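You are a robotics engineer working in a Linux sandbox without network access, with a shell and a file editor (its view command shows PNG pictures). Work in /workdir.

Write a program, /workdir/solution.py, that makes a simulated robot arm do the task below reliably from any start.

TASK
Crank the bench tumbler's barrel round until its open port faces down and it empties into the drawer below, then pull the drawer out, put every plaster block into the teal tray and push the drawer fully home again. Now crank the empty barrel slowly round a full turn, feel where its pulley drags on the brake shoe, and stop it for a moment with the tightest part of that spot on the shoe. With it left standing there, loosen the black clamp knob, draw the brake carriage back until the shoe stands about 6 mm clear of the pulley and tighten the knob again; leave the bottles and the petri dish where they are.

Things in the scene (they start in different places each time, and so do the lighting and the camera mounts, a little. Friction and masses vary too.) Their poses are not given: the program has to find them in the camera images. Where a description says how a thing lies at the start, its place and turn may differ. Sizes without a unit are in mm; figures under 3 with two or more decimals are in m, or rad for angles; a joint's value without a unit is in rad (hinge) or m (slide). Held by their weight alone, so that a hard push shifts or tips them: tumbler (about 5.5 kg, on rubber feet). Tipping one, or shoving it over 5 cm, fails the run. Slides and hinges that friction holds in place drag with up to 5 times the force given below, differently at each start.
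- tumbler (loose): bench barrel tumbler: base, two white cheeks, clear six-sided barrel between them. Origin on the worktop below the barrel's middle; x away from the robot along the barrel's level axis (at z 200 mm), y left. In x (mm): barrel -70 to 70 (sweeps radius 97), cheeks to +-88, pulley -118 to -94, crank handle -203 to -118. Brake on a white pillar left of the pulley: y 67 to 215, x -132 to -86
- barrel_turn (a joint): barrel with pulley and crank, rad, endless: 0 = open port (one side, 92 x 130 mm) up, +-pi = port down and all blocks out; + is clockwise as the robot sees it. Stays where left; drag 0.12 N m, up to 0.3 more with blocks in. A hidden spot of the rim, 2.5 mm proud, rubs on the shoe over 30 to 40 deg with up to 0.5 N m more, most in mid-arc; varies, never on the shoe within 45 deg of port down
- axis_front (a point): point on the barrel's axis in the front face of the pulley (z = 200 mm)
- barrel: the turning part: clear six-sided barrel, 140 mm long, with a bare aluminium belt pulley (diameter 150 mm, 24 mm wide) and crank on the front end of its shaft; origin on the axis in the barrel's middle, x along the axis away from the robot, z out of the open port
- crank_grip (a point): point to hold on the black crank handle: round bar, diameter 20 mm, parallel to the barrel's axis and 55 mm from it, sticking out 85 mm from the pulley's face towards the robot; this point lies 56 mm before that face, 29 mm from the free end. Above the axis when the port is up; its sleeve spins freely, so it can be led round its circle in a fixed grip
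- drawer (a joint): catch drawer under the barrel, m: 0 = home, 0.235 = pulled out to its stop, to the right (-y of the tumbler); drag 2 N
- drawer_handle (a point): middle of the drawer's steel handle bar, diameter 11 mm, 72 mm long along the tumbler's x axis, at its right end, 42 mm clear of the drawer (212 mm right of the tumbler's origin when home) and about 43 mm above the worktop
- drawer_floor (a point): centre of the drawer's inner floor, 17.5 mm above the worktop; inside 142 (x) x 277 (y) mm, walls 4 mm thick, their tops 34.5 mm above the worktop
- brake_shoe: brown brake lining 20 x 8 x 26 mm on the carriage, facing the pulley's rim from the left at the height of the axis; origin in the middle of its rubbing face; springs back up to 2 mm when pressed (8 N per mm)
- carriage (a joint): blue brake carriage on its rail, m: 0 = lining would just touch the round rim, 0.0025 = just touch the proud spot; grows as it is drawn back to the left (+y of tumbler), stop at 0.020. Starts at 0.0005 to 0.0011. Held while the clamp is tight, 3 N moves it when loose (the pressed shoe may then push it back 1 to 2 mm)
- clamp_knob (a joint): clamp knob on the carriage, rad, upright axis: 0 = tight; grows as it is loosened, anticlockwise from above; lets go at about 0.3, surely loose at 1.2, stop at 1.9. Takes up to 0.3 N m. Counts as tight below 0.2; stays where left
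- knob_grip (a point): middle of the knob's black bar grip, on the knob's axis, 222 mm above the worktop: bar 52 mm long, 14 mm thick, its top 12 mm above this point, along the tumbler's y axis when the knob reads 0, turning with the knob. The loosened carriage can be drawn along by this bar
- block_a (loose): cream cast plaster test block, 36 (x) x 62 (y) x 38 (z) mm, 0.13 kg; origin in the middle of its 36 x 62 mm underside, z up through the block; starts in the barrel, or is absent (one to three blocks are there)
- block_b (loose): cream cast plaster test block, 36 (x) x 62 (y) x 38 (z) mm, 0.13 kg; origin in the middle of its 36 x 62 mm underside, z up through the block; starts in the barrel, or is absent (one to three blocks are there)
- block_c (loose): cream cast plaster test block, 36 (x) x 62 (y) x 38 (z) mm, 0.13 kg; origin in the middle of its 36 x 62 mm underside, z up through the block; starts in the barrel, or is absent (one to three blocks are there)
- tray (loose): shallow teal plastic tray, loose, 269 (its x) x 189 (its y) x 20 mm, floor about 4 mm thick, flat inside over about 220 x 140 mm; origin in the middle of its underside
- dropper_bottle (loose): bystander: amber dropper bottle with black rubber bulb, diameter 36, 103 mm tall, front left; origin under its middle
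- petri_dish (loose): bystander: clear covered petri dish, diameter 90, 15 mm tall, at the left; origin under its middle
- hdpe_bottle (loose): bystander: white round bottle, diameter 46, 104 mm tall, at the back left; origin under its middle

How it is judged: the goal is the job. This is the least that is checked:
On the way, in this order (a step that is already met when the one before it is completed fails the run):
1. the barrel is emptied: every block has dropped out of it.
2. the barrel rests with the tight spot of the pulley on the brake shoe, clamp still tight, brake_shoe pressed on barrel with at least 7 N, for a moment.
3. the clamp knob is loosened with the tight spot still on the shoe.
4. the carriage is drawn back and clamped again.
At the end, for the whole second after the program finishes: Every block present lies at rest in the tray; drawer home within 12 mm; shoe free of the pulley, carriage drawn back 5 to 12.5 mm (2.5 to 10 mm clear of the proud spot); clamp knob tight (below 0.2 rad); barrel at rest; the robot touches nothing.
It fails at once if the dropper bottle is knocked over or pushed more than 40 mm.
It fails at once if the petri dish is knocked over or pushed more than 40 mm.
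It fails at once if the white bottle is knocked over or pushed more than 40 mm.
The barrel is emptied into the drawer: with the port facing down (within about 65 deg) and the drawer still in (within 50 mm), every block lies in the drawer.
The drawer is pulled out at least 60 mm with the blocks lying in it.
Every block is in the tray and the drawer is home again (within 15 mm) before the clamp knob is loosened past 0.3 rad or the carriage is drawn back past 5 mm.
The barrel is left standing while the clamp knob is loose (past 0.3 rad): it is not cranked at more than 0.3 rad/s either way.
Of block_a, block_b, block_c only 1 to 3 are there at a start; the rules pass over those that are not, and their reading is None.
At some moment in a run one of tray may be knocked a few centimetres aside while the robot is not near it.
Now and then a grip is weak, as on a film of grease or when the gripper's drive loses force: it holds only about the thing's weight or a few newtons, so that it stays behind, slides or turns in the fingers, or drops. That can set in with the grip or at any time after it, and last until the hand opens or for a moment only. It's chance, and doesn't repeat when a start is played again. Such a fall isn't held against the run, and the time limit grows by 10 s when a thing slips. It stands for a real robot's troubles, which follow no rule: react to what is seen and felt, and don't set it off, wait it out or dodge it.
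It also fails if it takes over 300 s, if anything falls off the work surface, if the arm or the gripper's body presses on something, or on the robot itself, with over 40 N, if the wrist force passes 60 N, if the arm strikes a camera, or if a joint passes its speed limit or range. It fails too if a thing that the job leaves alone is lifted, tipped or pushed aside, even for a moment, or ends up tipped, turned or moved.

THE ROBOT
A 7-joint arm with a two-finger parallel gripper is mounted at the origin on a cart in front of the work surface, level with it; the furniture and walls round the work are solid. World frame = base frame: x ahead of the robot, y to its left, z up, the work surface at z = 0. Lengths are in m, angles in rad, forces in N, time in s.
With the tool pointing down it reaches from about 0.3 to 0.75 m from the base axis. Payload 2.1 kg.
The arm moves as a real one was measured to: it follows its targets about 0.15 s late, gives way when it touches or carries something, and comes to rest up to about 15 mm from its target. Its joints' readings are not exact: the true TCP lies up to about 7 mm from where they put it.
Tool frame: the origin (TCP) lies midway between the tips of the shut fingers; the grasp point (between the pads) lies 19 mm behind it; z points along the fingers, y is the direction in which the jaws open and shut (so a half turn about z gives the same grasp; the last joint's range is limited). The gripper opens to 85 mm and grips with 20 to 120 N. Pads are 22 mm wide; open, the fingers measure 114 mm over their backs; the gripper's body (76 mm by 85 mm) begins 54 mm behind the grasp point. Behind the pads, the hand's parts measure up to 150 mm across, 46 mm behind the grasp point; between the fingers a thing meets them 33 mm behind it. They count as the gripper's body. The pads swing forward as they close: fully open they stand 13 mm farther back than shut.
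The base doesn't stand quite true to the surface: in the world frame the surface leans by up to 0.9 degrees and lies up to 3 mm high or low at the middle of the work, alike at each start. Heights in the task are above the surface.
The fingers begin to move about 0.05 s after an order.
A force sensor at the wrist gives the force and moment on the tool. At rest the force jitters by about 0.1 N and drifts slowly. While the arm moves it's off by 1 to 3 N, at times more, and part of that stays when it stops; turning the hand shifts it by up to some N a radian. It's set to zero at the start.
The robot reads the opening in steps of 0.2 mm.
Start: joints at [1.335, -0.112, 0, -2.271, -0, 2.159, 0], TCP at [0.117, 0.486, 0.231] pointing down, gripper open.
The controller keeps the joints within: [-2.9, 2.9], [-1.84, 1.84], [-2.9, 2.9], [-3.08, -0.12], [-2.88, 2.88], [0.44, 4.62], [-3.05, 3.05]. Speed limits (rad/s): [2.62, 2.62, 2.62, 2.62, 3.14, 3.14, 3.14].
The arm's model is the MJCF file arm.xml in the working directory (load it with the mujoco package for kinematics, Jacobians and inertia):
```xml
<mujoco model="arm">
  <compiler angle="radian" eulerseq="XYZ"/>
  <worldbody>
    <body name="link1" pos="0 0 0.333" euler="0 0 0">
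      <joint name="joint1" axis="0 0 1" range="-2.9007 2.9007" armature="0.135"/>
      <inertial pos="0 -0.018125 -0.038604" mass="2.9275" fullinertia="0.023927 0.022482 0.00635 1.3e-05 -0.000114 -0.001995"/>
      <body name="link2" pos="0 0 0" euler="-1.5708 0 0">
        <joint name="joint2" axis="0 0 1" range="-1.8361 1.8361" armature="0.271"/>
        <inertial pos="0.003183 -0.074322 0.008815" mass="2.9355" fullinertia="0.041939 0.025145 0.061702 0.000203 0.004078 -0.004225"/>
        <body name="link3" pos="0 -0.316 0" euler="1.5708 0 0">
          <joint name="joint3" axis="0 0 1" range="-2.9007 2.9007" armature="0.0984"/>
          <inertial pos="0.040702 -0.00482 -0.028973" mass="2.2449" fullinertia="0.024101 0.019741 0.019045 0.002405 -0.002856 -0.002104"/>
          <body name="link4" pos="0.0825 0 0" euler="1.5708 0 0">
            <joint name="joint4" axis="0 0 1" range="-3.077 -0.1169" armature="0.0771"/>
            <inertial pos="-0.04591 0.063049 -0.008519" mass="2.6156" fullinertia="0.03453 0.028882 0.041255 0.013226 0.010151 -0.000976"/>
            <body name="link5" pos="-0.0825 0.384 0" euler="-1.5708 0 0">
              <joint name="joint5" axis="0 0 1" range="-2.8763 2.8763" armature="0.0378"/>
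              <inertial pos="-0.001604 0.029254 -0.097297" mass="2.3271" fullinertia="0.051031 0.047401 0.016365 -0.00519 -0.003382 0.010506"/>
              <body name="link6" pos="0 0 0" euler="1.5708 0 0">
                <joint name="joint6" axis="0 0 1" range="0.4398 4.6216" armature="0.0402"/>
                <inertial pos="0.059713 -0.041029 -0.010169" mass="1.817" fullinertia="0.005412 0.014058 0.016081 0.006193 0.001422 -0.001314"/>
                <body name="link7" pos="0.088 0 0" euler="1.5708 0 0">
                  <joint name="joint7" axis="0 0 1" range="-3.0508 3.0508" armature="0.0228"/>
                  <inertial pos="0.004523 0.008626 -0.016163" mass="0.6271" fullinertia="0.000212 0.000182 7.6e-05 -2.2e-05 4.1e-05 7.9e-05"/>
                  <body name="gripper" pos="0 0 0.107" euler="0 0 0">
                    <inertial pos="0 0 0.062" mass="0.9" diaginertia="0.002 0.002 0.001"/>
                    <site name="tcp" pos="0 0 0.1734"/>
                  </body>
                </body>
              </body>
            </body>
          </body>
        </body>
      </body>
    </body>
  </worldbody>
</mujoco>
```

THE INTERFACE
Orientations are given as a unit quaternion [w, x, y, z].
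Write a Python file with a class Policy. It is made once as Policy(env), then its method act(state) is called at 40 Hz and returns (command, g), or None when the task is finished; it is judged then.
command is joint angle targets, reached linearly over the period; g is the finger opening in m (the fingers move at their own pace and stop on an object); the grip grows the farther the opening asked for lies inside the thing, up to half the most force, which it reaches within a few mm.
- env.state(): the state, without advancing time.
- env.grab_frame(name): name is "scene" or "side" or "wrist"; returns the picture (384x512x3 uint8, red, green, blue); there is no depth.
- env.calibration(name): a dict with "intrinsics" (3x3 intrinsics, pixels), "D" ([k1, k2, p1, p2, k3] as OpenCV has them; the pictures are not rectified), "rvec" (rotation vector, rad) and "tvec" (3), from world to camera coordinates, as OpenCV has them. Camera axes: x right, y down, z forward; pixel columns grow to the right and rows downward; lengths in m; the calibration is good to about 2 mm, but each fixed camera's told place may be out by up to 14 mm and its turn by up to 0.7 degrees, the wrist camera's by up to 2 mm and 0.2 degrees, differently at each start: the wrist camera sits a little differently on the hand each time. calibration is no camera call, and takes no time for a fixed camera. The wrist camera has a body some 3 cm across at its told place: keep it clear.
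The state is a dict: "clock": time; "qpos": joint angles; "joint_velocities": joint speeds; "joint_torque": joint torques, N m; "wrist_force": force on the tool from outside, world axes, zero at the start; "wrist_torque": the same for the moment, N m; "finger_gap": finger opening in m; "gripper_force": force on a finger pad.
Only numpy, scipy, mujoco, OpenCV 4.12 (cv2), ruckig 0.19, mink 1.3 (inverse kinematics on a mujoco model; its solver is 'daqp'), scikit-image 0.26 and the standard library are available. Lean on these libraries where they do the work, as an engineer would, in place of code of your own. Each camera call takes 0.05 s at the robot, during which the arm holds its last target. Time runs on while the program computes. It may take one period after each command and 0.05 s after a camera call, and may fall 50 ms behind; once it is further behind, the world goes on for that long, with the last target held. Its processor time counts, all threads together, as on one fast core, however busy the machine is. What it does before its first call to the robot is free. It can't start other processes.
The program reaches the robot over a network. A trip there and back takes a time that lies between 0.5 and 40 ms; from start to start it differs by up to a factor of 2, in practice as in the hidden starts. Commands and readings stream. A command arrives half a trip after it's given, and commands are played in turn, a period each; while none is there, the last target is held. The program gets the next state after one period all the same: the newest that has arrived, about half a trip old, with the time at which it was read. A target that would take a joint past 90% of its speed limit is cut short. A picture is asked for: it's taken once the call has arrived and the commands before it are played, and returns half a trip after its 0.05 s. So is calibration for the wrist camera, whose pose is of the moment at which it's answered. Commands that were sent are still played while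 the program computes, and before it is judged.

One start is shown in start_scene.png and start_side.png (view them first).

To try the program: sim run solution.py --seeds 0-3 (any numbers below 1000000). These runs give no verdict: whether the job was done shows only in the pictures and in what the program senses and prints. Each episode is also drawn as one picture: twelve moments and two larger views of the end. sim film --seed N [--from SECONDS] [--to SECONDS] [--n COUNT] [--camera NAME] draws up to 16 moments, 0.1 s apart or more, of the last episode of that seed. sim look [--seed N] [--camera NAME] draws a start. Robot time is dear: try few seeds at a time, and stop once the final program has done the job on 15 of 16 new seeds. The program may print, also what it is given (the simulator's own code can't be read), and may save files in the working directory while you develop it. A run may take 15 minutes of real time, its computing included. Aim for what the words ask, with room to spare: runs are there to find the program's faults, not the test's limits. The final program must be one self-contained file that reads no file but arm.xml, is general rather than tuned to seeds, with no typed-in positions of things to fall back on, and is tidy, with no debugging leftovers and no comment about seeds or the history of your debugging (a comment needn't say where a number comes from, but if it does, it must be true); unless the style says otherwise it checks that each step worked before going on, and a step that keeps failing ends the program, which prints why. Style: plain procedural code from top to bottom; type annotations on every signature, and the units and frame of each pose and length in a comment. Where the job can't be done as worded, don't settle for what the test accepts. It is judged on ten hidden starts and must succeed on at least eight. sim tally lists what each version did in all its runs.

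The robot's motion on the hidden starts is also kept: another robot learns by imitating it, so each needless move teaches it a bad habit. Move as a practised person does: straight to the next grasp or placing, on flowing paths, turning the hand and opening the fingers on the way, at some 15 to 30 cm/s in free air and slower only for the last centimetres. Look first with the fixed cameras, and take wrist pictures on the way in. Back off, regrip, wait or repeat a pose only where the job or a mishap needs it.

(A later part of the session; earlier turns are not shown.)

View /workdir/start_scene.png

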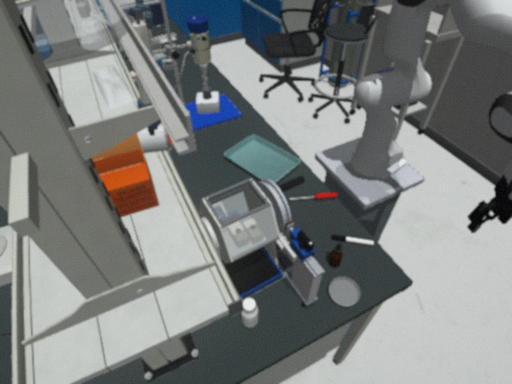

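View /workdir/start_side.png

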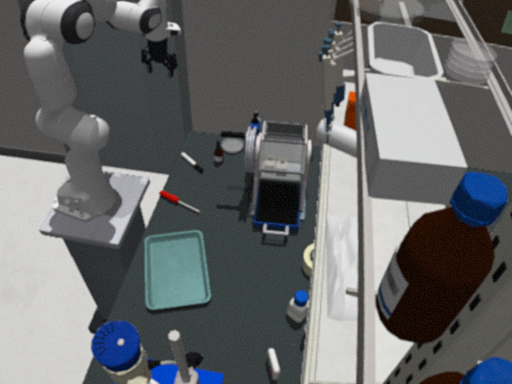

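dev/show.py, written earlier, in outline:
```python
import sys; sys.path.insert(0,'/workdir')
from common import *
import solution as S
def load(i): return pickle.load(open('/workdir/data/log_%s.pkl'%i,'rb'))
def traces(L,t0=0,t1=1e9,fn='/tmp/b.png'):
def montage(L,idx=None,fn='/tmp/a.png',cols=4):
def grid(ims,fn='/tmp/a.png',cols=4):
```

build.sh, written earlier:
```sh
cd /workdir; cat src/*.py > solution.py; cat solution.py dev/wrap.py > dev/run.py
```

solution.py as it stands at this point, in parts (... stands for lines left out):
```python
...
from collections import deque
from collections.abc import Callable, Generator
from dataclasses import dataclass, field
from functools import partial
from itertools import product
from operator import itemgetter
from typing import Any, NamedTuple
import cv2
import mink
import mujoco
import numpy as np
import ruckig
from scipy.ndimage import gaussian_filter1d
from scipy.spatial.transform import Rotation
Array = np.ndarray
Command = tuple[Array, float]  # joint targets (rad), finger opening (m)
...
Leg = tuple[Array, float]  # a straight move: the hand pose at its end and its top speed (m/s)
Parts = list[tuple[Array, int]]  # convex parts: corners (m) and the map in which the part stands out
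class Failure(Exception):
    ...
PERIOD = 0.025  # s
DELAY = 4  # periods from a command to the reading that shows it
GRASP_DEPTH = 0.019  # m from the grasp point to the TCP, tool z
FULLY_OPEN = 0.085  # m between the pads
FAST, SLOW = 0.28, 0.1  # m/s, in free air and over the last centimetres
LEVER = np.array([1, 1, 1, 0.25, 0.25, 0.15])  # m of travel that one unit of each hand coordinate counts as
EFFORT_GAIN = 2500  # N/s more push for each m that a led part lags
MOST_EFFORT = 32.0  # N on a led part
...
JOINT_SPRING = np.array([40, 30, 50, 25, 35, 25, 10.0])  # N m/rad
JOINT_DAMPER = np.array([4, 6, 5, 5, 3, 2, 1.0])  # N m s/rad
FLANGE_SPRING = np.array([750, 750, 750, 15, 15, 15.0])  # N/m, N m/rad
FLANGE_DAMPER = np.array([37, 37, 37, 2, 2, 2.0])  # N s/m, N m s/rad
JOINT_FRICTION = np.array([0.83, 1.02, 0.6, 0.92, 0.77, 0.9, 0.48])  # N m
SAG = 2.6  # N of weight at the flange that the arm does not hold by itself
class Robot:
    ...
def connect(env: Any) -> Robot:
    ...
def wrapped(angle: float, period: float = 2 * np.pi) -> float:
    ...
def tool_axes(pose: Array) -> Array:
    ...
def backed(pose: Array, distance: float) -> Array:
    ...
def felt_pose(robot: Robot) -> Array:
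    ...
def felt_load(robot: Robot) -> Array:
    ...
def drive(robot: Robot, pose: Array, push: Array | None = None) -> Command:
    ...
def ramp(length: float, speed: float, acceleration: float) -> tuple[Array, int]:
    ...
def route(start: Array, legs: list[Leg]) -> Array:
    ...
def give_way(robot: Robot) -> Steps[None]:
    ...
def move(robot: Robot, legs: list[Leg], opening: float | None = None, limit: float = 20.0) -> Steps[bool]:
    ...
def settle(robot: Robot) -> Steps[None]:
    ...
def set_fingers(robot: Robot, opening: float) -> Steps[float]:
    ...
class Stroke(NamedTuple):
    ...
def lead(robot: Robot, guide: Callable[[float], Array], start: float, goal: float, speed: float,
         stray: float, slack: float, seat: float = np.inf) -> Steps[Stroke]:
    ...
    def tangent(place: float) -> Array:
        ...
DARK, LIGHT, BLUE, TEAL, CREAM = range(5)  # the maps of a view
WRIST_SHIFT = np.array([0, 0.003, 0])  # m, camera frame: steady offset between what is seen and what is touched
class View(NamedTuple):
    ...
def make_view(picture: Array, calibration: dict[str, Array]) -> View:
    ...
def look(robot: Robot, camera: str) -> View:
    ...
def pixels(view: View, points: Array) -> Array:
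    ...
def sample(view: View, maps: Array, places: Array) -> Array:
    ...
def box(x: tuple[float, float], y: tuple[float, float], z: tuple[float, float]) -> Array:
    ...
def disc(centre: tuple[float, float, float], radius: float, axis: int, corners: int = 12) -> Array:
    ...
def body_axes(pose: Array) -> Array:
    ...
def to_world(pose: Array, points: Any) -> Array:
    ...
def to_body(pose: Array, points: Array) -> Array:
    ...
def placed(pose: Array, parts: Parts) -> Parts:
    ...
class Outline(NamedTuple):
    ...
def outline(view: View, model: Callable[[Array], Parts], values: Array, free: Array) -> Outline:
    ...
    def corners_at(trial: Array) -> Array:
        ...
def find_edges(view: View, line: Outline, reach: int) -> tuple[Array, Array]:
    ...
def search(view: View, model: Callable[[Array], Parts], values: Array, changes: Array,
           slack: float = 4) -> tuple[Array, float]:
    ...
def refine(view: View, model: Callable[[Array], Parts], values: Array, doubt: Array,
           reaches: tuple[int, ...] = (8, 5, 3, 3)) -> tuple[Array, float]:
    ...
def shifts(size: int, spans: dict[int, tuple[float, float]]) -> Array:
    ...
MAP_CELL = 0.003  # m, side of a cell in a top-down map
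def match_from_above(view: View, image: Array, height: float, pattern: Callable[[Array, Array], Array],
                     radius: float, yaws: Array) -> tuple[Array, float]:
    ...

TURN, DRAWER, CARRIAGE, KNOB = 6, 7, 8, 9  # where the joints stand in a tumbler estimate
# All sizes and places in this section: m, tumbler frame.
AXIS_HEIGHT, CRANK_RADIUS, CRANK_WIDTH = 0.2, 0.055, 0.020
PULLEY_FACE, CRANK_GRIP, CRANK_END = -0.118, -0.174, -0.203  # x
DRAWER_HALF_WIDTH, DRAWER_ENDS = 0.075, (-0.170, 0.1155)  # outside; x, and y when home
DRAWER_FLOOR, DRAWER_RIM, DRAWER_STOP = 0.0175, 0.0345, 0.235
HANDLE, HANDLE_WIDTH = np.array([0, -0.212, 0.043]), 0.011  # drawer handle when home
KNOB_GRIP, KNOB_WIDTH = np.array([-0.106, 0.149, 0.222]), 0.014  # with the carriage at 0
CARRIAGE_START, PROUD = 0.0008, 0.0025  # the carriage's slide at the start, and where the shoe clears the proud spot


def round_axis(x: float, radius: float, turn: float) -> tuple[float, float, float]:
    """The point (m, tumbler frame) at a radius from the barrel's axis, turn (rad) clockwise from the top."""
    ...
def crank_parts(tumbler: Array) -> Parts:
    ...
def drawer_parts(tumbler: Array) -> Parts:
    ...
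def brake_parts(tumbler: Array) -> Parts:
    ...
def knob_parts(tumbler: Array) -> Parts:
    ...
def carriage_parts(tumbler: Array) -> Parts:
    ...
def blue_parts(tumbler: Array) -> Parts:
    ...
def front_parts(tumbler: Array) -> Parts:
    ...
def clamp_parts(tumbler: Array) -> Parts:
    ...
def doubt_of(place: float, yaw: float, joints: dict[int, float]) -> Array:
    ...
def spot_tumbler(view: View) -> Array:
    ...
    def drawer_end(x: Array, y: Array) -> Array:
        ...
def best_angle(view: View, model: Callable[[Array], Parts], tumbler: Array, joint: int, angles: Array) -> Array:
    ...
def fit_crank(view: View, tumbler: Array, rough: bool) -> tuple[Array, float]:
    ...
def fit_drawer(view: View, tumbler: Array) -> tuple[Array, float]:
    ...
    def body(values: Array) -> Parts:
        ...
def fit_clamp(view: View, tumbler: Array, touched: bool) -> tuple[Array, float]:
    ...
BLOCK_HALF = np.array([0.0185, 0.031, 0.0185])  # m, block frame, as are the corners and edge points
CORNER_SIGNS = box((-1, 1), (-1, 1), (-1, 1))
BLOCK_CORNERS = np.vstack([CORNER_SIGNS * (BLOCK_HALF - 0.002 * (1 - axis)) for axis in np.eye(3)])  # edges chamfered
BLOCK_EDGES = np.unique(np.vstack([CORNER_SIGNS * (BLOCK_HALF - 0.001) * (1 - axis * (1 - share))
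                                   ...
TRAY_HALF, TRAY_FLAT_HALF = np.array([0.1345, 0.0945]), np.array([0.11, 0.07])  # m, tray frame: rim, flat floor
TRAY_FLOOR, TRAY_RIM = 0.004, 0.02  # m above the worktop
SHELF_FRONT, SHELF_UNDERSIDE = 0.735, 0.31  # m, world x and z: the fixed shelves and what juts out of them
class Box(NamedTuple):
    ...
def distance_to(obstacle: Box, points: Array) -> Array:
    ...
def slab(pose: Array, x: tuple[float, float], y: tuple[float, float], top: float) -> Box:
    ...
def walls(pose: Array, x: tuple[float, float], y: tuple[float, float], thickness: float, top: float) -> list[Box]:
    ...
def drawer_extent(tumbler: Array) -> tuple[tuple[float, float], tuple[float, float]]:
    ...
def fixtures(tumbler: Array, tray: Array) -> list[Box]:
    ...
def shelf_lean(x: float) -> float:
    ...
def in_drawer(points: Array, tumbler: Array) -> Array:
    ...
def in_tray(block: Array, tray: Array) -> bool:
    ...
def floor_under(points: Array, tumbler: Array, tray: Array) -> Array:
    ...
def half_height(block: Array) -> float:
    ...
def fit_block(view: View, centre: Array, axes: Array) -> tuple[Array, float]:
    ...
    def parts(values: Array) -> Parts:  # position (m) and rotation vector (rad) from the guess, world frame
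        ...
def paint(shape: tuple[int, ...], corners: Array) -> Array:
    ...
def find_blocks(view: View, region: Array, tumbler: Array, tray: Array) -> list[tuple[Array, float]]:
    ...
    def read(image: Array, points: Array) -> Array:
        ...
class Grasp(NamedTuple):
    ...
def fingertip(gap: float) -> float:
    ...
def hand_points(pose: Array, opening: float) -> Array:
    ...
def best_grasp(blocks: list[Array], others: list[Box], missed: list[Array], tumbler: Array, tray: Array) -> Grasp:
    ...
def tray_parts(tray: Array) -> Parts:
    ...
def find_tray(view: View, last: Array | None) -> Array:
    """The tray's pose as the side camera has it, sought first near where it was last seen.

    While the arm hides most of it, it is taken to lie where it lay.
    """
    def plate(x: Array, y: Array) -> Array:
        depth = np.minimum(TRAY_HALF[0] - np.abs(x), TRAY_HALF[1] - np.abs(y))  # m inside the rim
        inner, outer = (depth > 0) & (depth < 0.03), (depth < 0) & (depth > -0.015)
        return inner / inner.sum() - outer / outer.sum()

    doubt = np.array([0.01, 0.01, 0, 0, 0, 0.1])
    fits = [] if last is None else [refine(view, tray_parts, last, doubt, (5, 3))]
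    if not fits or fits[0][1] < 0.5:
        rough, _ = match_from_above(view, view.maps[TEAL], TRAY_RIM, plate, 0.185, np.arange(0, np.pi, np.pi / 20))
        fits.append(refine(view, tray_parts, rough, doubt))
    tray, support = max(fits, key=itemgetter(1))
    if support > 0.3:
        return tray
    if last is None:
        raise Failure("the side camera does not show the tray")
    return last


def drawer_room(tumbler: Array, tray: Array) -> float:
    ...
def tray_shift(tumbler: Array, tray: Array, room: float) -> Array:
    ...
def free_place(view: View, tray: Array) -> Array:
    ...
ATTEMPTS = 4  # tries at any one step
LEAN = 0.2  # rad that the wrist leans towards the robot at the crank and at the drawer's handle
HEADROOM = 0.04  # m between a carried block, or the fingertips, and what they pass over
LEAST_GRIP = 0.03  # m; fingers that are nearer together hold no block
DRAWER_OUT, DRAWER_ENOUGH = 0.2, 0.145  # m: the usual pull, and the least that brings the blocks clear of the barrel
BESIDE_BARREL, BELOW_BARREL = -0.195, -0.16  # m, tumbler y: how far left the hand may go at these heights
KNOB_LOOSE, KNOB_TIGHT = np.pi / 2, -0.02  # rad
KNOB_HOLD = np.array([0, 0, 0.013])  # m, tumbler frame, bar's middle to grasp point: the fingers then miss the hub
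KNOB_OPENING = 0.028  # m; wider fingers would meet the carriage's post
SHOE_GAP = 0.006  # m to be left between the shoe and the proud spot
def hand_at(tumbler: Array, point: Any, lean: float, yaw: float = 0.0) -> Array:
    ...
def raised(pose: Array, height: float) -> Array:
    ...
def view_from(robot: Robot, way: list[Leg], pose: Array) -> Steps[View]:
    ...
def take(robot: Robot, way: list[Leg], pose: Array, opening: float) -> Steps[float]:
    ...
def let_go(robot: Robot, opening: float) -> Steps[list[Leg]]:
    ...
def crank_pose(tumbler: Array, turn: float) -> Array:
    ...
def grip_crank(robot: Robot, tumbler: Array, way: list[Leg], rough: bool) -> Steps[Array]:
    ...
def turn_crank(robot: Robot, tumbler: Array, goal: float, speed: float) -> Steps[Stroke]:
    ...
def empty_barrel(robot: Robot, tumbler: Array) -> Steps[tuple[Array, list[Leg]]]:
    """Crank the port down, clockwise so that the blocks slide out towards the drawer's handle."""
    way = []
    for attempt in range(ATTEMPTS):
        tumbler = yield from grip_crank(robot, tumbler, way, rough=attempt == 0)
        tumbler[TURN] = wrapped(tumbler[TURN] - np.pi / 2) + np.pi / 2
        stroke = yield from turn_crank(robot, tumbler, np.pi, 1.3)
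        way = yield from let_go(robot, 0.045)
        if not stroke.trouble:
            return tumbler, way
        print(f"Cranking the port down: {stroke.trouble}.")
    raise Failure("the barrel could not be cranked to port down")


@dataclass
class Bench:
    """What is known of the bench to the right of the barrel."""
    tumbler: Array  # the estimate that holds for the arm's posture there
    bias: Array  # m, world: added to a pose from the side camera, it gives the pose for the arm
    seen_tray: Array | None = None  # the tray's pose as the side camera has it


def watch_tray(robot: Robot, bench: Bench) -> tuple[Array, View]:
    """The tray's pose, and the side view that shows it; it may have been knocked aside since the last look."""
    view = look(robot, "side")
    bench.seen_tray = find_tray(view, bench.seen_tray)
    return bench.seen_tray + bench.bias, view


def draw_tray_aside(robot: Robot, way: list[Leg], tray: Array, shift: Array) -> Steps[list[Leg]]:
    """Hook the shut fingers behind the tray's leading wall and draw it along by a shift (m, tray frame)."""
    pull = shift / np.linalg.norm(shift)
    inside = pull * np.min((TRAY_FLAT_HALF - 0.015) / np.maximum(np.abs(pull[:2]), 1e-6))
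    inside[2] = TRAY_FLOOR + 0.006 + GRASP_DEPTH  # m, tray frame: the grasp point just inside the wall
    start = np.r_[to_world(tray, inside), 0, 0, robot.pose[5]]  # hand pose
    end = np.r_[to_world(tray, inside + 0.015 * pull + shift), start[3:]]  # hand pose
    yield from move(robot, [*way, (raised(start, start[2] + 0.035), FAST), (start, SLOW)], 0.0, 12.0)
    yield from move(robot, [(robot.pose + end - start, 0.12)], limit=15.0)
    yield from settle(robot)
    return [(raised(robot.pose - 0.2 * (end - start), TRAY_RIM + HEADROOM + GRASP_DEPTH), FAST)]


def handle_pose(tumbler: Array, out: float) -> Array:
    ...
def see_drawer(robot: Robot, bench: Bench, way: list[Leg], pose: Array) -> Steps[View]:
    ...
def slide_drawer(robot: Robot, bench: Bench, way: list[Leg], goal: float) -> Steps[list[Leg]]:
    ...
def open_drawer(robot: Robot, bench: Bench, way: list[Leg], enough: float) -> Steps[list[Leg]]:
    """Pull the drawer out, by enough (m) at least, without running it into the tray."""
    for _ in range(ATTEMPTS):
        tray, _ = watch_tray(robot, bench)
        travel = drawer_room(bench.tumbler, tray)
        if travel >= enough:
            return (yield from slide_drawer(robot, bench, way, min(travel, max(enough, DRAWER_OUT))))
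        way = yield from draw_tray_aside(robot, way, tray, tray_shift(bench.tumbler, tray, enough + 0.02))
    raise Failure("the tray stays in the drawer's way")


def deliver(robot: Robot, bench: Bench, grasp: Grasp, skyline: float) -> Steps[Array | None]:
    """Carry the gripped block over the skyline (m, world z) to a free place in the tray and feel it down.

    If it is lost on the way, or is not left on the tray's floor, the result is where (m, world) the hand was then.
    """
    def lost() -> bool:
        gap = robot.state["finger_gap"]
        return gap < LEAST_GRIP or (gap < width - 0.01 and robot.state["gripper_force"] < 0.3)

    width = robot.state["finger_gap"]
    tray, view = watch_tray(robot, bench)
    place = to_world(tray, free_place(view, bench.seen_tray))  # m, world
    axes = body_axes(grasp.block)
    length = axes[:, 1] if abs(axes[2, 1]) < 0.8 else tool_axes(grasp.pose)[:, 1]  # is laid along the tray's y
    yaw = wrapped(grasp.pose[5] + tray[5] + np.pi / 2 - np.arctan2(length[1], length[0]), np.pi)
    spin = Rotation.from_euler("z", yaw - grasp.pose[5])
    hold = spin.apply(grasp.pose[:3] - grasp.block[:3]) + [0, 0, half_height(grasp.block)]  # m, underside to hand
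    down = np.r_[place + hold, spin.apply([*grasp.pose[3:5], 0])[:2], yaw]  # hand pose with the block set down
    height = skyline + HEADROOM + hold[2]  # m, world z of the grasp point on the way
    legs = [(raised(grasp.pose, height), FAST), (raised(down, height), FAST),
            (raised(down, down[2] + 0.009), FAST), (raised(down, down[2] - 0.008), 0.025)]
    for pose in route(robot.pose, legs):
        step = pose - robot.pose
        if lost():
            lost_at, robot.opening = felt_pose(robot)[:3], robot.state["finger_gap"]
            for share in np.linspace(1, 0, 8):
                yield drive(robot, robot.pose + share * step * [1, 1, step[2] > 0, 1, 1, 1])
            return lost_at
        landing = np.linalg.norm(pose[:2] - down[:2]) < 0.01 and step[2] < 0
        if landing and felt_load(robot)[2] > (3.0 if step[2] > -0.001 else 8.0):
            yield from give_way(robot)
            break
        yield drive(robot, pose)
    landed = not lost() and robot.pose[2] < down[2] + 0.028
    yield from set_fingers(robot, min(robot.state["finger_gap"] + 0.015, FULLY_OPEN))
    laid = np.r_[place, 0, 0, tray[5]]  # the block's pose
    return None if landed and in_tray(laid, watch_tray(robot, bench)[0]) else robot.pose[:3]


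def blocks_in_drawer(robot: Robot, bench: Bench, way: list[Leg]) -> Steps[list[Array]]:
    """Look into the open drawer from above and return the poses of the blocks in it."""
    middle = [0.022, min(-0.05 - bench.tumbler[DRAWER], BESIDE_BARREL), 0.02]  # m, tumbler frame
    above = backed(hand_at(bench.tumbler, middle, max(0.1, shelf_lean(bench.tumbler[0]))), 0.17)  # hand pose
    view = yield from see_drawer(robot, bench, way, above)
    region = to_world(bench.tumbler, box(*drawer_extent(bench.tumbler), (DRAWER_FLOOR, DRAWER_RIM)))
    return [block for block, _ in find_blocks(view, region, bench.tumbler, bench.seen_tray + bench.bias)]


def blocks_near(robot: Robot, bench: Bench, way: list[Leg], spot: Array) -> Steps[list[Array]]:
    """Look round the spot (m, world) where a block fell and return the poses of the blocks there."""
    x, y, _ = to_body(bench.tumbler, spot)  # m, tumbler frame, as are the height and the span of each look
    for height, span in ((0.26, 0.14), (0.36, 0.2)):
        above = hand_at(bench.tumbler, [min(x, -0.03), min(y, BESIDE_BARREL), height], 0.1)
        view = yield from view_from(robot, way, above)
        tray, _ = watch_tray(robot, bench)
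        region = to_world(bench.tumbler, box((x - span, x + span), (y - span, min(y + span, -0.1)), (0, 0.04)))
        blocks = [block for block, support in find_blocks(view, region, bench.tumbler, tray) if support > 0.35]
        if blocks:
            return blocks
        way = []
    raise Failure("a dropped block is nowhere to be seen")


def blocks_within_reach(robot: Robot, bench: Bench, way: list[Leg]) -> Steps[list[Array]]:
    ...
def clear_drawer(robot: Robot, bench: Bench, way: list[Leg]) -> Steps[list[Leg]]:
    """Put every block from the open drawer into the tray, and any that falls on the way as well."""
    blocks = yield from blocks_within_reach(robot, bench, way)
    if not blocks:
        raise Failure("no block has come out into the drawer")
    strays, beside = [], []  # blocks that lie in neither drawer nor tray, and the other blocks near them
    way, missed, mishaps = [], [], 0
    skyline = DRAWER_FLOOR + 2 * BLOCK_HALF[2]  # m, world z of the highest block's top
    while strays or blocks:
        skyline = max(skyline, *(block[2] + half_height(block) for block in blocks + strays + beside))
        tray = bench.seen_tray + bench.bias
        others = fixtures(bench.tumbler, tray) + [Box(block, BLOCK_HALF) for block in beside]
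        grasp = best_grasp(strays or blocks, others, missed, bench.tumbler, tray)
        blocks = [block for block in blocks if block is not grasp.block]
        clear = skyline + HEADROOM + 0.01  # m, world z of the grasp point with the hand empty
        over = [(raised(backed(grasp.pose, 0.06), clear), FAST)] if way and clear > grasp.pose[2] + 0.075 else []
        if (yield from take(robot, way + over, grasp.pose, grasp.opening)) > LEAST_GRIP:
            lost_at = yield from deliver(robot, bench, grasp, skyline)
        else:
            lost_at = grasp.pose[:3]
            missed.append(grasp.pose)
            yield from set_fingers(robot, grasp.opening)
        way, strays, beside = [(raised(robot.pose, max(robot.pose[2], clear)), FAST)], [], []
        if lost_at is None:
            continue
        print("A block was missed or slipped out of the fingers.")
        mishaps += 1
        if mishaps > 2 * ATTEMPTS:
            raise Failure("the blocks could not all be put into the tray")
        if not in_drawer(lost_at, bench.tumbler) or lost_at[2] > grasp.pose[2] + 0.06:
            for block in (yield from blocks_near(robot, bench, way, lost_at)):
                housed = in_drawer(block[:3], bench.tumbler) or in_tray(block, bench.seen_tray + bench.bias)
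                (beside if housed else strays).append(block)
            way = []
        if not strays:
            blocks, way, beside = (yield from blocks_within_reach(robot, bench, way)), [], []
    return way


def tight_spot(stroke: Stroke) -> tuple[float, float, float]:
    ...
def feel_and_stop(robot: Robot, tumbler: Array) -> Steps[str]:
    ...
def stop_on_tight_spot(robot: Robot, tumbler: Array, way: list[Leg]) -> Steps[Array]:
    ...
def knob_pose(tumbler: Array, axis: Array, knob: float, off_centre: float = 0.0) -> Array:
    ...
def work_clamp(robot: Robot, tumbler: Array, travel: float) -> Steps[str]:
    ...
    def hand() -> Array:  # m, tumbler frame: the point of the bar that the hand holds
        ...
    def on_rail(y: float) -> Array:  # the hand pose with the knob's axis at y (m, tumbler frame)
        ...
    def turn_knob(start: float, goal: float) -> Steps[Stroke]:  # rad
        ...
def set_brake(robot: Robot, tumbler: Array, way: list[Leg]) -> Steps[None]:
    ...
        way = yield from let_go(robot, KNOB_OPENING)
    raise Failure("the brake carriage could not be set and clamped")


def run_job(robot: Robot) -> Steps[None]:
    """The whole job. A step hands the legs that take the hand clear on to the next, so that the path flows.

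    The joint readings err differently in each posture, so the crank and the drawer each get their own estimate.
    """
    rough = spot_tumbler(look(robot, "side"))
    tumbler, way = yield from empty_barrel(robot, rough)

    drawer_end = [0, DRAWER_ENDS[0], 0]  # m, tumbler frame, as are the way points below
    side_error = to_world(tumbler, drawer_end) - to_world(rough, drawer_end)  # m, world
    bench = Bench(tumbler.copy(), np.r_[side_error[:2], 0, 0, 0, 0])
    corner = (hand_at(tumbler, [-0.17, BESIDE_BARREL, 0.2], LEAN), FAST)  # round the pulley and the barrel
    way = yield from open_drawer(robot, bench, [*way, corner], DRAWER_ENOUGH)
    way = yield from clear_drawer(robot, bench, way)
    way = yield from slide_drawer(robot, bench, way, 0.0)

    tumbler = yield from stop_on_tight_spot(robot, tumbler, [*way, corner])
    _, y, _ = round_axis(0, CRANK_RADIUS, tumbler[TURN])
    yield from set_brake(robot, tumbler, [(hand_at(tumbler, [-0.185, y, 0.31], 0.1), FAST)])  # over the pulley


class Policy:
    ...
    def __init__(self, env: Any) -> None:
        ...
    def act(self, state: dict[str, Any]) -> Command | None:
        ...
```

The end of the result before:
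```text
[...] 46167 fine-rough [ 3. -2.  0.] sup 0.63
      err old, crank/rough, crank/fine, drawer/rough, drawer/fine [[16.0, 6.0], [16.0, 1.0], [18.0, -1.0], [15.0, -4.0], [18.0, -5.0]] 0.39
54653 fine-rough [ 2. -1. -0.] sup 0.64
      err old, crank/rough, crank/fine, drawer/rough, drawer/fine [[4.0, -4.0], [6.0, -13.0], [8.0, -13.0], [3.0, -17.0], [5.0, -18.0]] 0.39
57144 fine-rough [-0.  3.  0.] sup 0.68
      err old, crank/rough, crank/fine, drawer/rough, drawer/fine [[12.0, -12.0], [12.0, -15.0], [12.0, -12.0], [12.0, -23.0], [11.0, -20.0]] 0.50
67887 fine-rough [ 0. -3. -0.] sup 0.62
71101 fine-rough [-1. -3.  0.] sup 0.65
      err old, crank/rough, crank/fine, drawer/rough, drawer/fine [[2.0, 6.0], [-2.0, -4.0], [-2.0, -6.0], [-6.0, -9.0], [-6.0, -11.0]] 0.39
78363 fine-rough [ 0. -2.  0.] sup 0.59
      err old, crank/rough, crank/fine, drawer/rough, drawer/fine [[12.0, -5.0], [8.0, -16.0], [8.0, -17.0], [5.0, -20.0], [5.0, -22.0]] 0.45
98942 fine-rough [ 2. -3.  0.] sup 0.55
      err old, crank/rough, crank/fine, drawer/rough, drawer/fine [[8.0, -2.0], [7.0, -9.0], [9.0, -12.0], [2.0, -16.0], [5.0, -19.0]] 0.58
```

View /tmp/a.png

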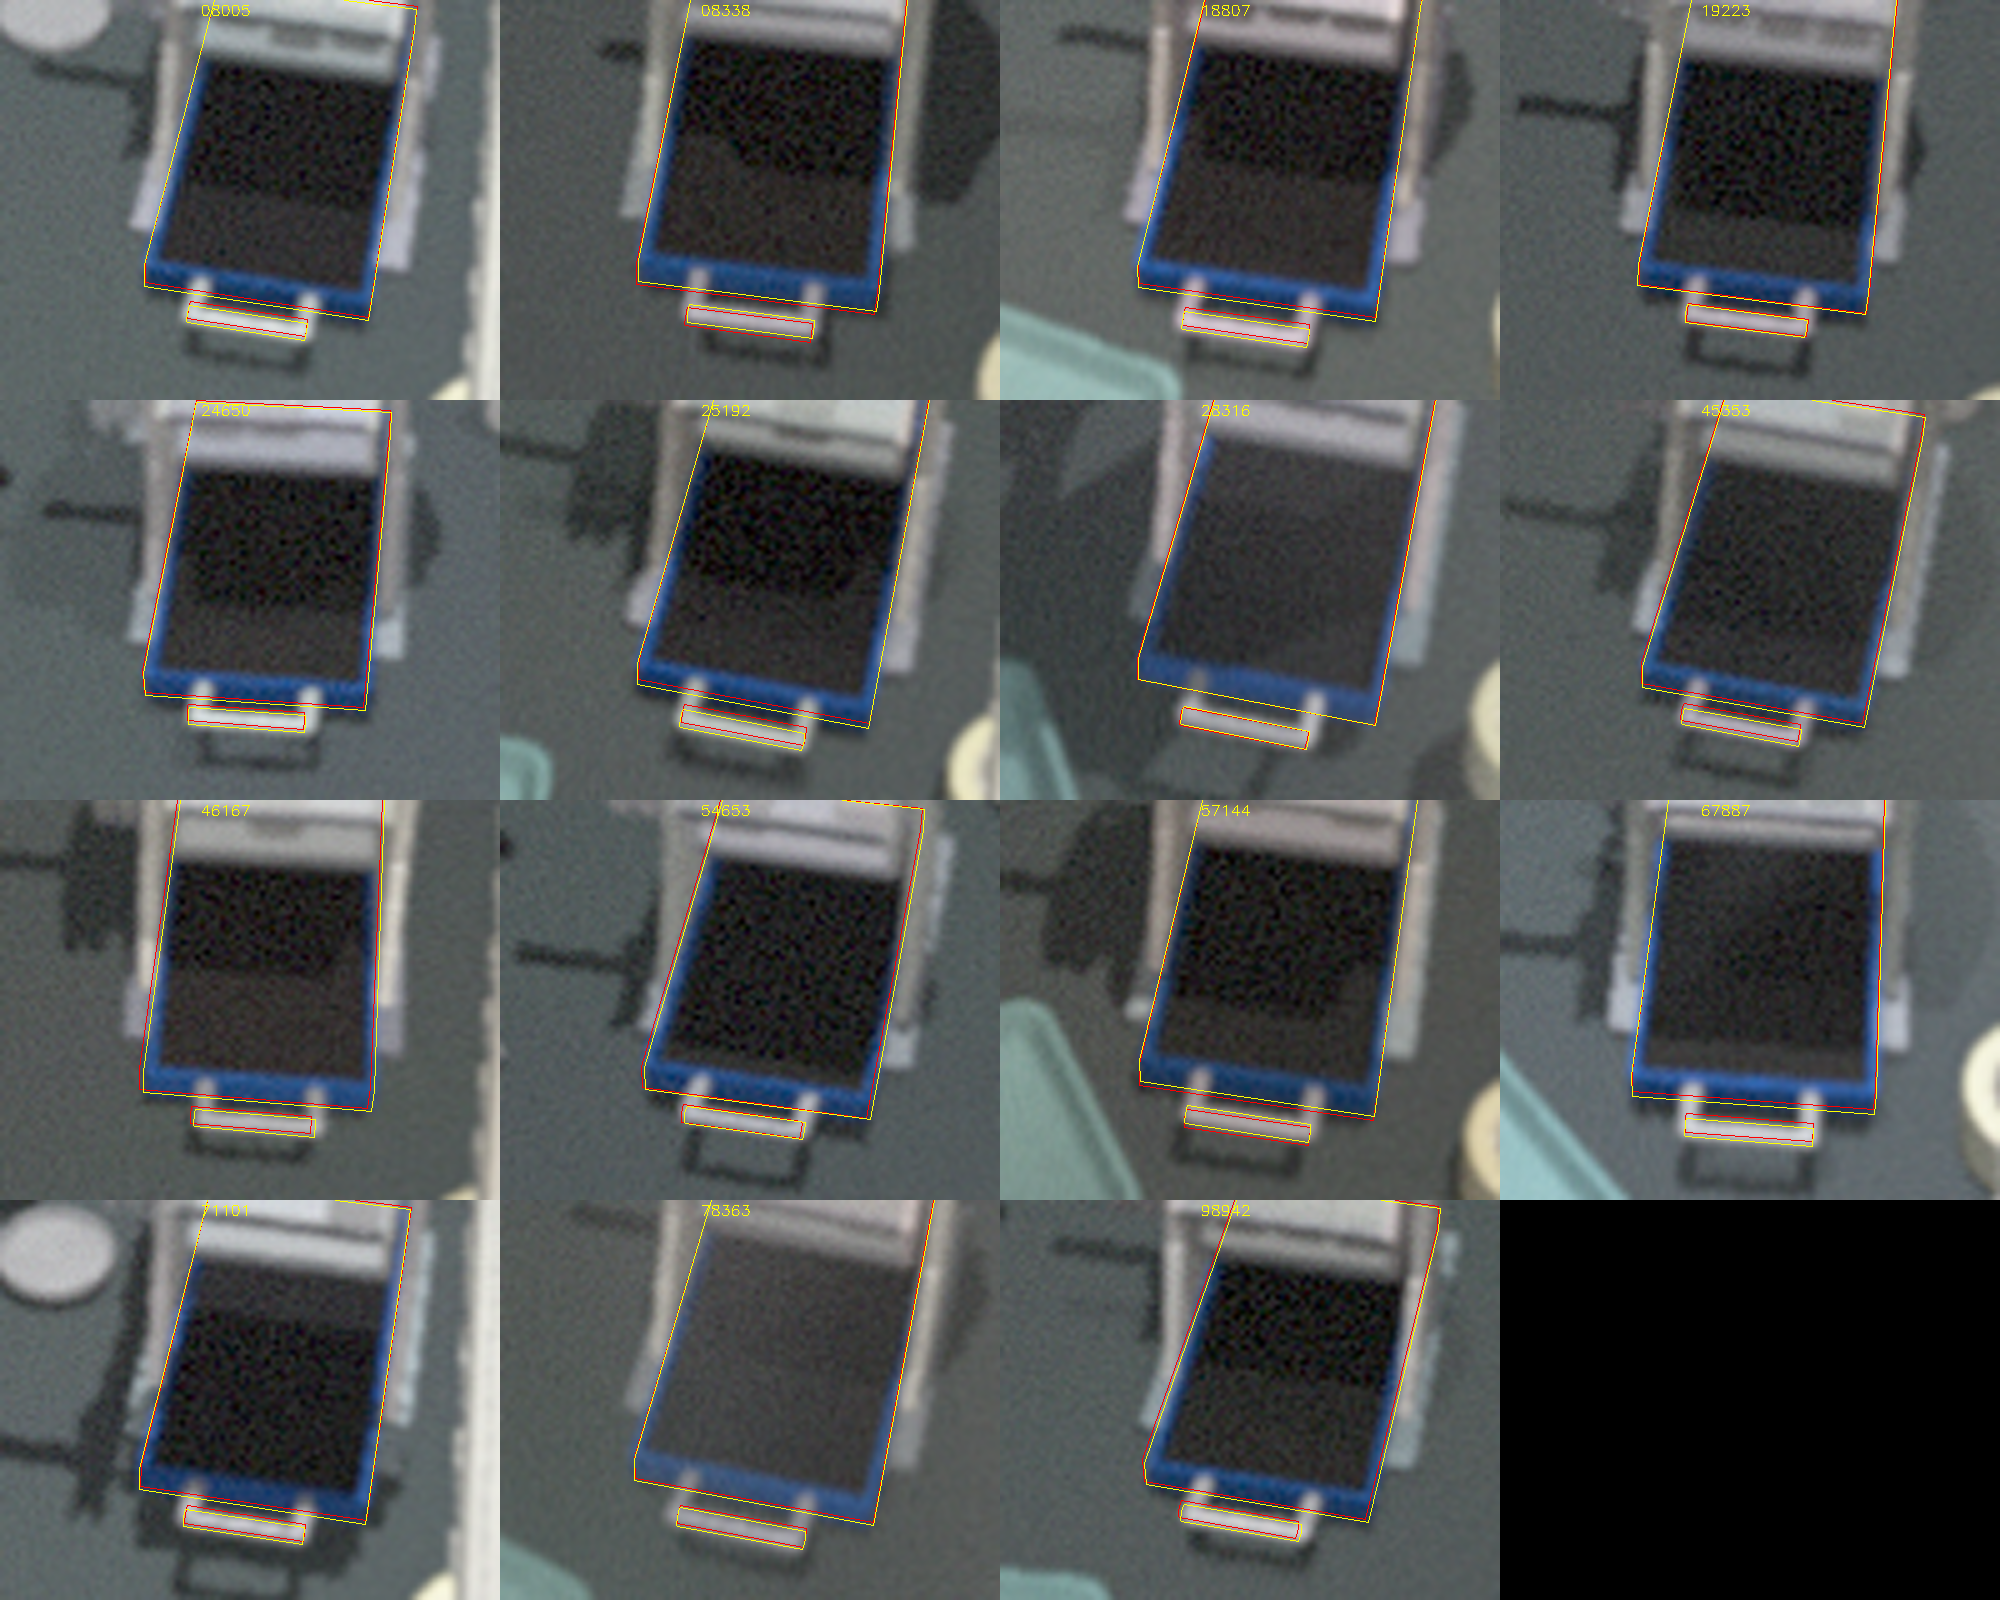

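```bash
cd /workdir/dev && cat > skew2.py <<'E'
from show import *
import glob
END=np.array([0,S.DRAWER_ENDS[0],S.DRAWER_RIM]); ims=[]
for fn in sorted(glob.glob('../data/log_*.pkl')):
    L=pickle.load(open(fn,'rb')); P=L['pics']
    def V(i):
        n,im,c,_=P[i]; return S.make_view(im,c|{'tvec':c['tvec']+S.WRIST_SHIFT*(n=='wrist')})
    sv=V(0); W=[i for i,p in enumerate(P) if p[0]=='wrist']; SI=[i for i,p in enumerate(P) if p[0]=='side']
    rough=S.spot_tumbler(sv); t,s=S.fit_crank(V(W[0]),rough,True)
    b=S.to_world(t,END)-S.to_world(rough,END); b[2]=0
    mark=S.pixels(sv,S.to_world(rough,END))
    fd=[c for c in L['calls'] if c[0]=='fit_drawer']; td=fd[1][3][0] if len(fd)>1 else t
    def skewed(v,tt):
        sk=mark-S.pixels(v,S.to_world(tt,END)); return S.View(v.maps,v.projection+np.outer(np.r_[sk,0],v.projection[2]))
    for i in W:
        before=max(j for j in SI if j<i); after=min([j for j in SI if j>i] or [before])
        a,c=S.find_tray(V(before),None),S.find_tray(V(after),None)
        if np.linalg.norm(a[:2]-c[:2])>.004: continue
        g=a+np.r_[b,0,0,0]; wv=V(i)
        if (wv.maps[S.TEAL]>.9).mean()<.01: continue
        f,sc=S.search(wv,S.tray_parts,g,S.shifts(6,{0:(.03,.003),1:(.03,.003)}))
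        f,sup=S.refine(wv,S.tray_parts,f,np.array([.01,.01,0,0,0,.02]))
        if sup<.1: continue
        e=[f-g]+[f-S.find_tray(skewed(V(before),tt),None) for tt in (t,td)]
        print(fn[-9:-4],i,'t%.0f'%P[i][3],'cam',camT(P[i][2])[:3,3].round(2),'old, crank, drawer',[(o[:2]*1e3).round().tolist() for o in e],'%.2f'%sup)
E
python skew2.py
```

```text
18807 1 t3 cam [0.31 0.08 0.46] old, crank, drawer [[2.0, 14.0], [2.0, 7.0], [-4.0, 2.0]] 0.16
18807 7 t23 cam [ 0.44 -0.22  0.38] old, crank, drawer [[0.0, 18.0], [-1.0, 11.0], [-6.0, 6.0]] 0.32
19223 6 t20 cam [ 0.38 -0.14  0.38] old, crank, drawer [[-4.0, 6.0], [-5.0, 1.0], [-6.0, -2.0]] 0.30
19223 10 t31 cam [ 0.39 -0.18  0.38] old, crank, drawer [[-4.0, 6.0], [-5.0, 1.0], [-6.0, -2.0]] 0.34
19223 13 t37 cam [ 0.3  -0.26  0.38] old, crank, drawer [[-5.0, 3.0], [-6.0, -2.0], [-8.0, -6.0]] 0.69
24650 3 t10 cam [ 0.45 -0.03  0.25] old, crank, drawer [[-6.0, 20.0], [-3.0, 8.0], [-3.0, 4.0]] 0.10
24650 7 t27 cam [ 0.46 -0.16  0.25] old, crank, drawer [[-5.0, 21.0], [-3.0, 8.0], [-3.0, 4.0]] 0.23
25192 1 t3 cam [0.34 0.09 0.46] old, crank, drawer [[-2.0, 14.0], [-2.0, 9.0], [-5.0, 4.0]] 0.16
25192 7 t22 cam [ 0.5  -0.32  0.25] old, crank, drawer [[-1.0, 20.0], [-2.0, 15.0], [-4.0, 11.0]] 0.17
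28316 1 t3 cam [0.34 0.08 0.46] old, crank, drawer [[-4.0, 11.0], [-5.0, 5.0], [-7.0, 1.0]] 0.21
45353 6 t24 cam [ 0.48 -0.27  0.24] old, crank, drawer [[-8.0, 18.0], [-7.0, 11.0], [-10.0, 12.0]] 0.23
54653 8 t28 cam [ 0.44 -0.2   0.25] old, crank, drawer [[-5.0, 12.0], [-3.0, 2.0], [-6.0, -2.0]] 0.21
57144 1 t3 cam [0.32 0.07 0.46] old, crank, drawer [[-2.0, 3.0], [-1.0, 0.0], [-2.0, -7.0]] 0.23
57144 10 t29 cam [ 0.34 -0.2   0.38] old, crank, drawer [[-2.0, 6.0], [-1.0, 3.0], [-2.0, -4.0]] 0.37
57144 15 t40 cam [ 0.46 -0.16  0.38] old, crank, drawer [[-3.0, 4.0], [-2.0, 1.0], [-4.0, -6.0]] 0.13
67887 1 t3 cam [0.3  0.05 0.46] old, crank, drawer [[-3.0, 18.0], [-4.0, 6.0], [-4.0, 6.0]] 0.31
78363 1 t3 cam [0.3  0.09 0.46] old, crank, drawer [[3.0, 10.0], [-1.0, -1.0], [-3.0, -6.0]] 0.15
98942 1 t2 cam [0.3  0.18 0.46] old, crank, drawer [[-2.0, 9.0], [-2.0, 1.0], [-7.0, -6.0]] 0.13
```

```bash
cd /workdir && python - <<'E'
def sub(fn, pairs):
    s=open(fn).read()
    for a,b in pairs:
        assert a in s,(fn,a)
        s=s.replace(a,b)
    open(fn,'w').write(s)
sub('src/40_blocks.py',[
('''"""The tray's pose as the side camera has it, sought first near where it was last seen.''','''"""The tray's pose from a side view, sought first near where it was last seen.'''),
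])
sub('src/30_vision.py',[
("HANDLE, HANDLE_WIDTH =","LANDMARK = np.array([0, DRAWER_ENDS[0], DRAWER_RIM])  # top of the drawer's right end when home\nHANDLE, HANDLE_WIDTH ="),
])
sub('src/50_job.py',[
("""    bias: Array  # m, world: added to a pose from the side camera, it gives the pose for the arm
    seen_tray: Array | None = None  # the tray's pose as the side camera has it
""","""    landmark: Array  # pixels: where the side camera showed the tumbler's landmark at the start
    tray: Array | None = None  # the tray's pose when last seen
"""),
('''def watch_tray(robot: Robot, bench: Bench) -> tuple[Array, View]:
    """The tray's pose, and the side view that shows it; it may have been knocked aside since the last look."""
    view = look(robot, "side")
    bench.seen_tray = find_tray(view, bench.seen_tray)
    return bench.seen_tray + bench.bias, view
''','''def watch_tray(robot: Robot, bench: Bench) -> View:
    """Find the tray afresh, as it may have been knocked aside, and return the side view that shows it.

    The side camera's calibration is first shifted so that the landmark appears where the wrist camera places it.
    """
    view = look(robot, "side")
    miss = bench.landmark - pixels(view, to_world(bench.tumbler, LANDMARK))  # pixels
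    view = View(view.maps, view.projection + np.outer([*miss, 0], view.projection[2]))
    bench.tray = find_tray(view, bench.tray)
    return view
'''),
("""    inside = pull * np.min((TRAY_FLAT_HALF - 0.015) / np.maximum(np.abs(pull[:2]), 1e-6))
    inside[2] = TRAY_FLOOR + 0.006 + GRASP_DEPTH  # m, tray frame: the grasp point just inside the wall
    start = np.r_[to_world(tray, inside), 0, 0, robot.pose[5]]  # hand pose
    end = np.r_[to_world(tray, inside + 0.015 * pull + shift), start[3:]]  # hand pose
    yield from move(robot, [*way, (raised(start, start[2] + 0.035), FAST), (start, SLOW)], 0.0, 12.0)
    yield from move(robot, [(robot.pose + end - start, 0.12)], limit=15.0)
    yield from settle(robot)
""","""    hook = pull * np.min(TRAY_FLAT_HALF / np.maximum(np.abs(pull[:2]), 1e-6))
    hook[2] = TRAY_FLOOR + 0.006 + GRASP_DEPTH  # m, tray frame: the grasp point when the fingers meet the wall
    start = np.r_[to_world(tray, hook - 0.04 * pull), 0, 0, robot.pose[5]]  # hand pose, well inside the wall
    end = np.r_[to_world(tray, hook + shift), start[3:]]  # hand pose
    yield from move(robot, [*way, (raised(start, start[2] + 0.035), FAST), (start, SLOW), (end, 0.12)], 0.0, 12.0)
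    yield from settle(robot)
"""),
("""        tray, _ = watch_tray(robot, bench)
        travel = drawer_room(bench.tumbler, tray)
""","""        watch_tray(robot, bench)
        travel = drawer_room(bench.tumbler, bench.tray)  # m
"""),
("""        way = yield from draw_tray_aside(robot, way, tray, tray_shift(bench.tumbler, tray, enough + 0.02))
""","""        way = yield from draw_tray_aside(robot, way, bench.tray, tray_shift(bench.tumbler, bench.tray, enough + 0.02))
"""),
("""    tray, view = watch_tray(robot, bench)
    place = to_world(tray, free_place(view, bench.seen_tray))  # m, world
""","""    view = watch_tray(robot, bench)
    place = to_world(bench.tray, free_place(view, bench.tray))  # m, world
    laid = np.r_[place, 0, 0, bench.tray[5]]  # the block's pose there
"""),
("grasp.pose[5] + tray[5] + np.pi / 2","grasp.pose[5] + laid[5] + np.pi / 2"),
("""    laid = np.r_[place, 0, 0, tray[5]]  # the block's pose
    return None if landed and in_tray(laid, watch_tray(robot, bench)[0]) else robot.pose[:3]
""","""    watch_tray(robot, bench)
    return None if landed and in_tray(laid, bench.tray) else robot.pose[:3]
"""),
("""        tray, _ = watch_tray(robot, bench)
        region =""","""        watch_tray(robot, bench)
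        region ="""),
("find_blocks(view, region, bench.tumbler, tray) if","find_blocks(view, region, bench.tumbler, bench.tray) if"),
("""        tray = bench.seen_tray + bench.bias
        others = fixtures(bench.tumbler, tray) +""","""        others = fixtures(bench.tumbler, bench.tray) +"""),
("others, missed, bench.tumbler, tray)","others, missed, bench.tumbler, bench.tray)"),
("bench.seen_tray + bench.bias","bench.tray"),
("""    rough = spot_tumbler(look(robot, "side"))
""","""    side = look(robot, "side")
    rough = spot_tumbler(side)
"""),
("""    drawer_end = [0, DRAWER_ENDS[0], 0]  # m, tumbler frame, as are the way points below
    side_error = to_world(tumbler, drawer_end) - to_world(rough, drawer_end)  # m, world
    bench = Bench(tumbler.copy(), np.r_[side_error[:2], 0, 0, 0, 0])
""","""    bench = Bench(tumbler.copy(), pixels(side, to_world(rough, LANDMARK)))
"""),
("    The joint readings err differently in each posture, so the crank and the drawer each get their own estimate.\n","    The joint readings err differently in each posture, so the crank and the drawer each get their own estimate.\n    Way points: m, tumbler frame.\n"),
])
E
sh dev/build.sh; grep -n "seen_tray\|bias" solution.py; cd dev; python - <<'E'
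from show import *
L=load('67887'); P=L['pics']; sc=P[7]; sd=P[6]
print('stand head',tri([sd[2],sc[2]],[(122,340),(211,22)]),'base',onz(sd[2],[(150,372),(235,375)],0.01),onz(sc[2],[(200,118),(245,112)],0.01))
print('table edge',onz(sd[2],[(185,160),(135,280),(100,365)],0))
print('others',onz(sd[2],[(283,362),(308,312),(205,208),(170,193),(318,262)],0.0))
rng=np.random.default_rng(0); R=[]; n=0
while n<400:
    t=np.r_[rng.uniform(.555,.66),rng.uniform(.015,.18),0,0,0,rng.uniform(-.12,.12),0,0,0,0]
    tr=np.r_[rng.uniform(.36,.48),rng.uniform(-.335,-.21),0,0,0,rng.uniform(0,np.pi)]
    room=S.drawer_room(t,tr)
    if room<0.01: continue
    n+=1
    if room>=.145: continue
    s=S.tray_shift(t,tr,.165); pull=s/np.linalg.norm(s); hook=pull*np.min(S.TRAY_FLAT_HALF/np.maximum(np.abs(pull[:2]),1e-6))
    e=S.to_world(tr,hook+s); nt=np.r_[S.to_world(tr,s),tr[3:]]; c=S.tray_parts(nt)[0][0]
    R.append([np.linalg.norm(s),e[0],e[1],np.hypot(e[0],e[1]),nt[0],c[:,0].min(),c[:,1].min()])
print(len(R)/n); print('shift, hand x, y, r, tray x, corner xmin, ymin'); print(np.percentile(R,[0,2,10,50,90,100],axis=0))
E
```

```text
stand head [ 0.4285 -0.6303  0.4149] base [[ 0.3494 -0.5371  0.01  ]
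 [ 0.5688 -0.5012  0.01  ]] [[ 0.5336 -0.601   0.01  ]
 [ 0.3232 -0.5697  0.01  ]]
table edge [[ 0.1998  0.2992  0.    ]
 [ 0.2058 -0.2663  0.    ]
 [ 0.2055 -0.5459  0.    ]]
others [[ 0.6853 -0.4409  0.    ]
 [ 0.736  -0.2813  0.    ]
 [ 0.3442  0.0623  0.    ]
 [ 0.198   0.1129  0.    ]
 [ 0.7509 -0.1021  0.    ]]
0.455
shift, hand x, y, r, tray x, corner xmin, ymin
[[ 0.025   0.1834 -0.5526  0.2689  0.2938  0.1372 -0.6102]
 [ 0.025   0.205  -0.4891  0.3142  0.3049  0.1612 -0.56  ]
 [ 0.035   0.2337 -0.4363  0.3538  0.3377  0.1876 -0.5074]
 [ 0.065   0.2973 -0.3152  0.4319  0.3778  0.2344 -0.4281]
 [ 0.114   0.3646 -0.2222  0.5624  0.4247  0.2867 -0.363 ]
 [ 0.175   0.4504 -0.1443  0.659   0.455   0.3369 -0.3086]]
```

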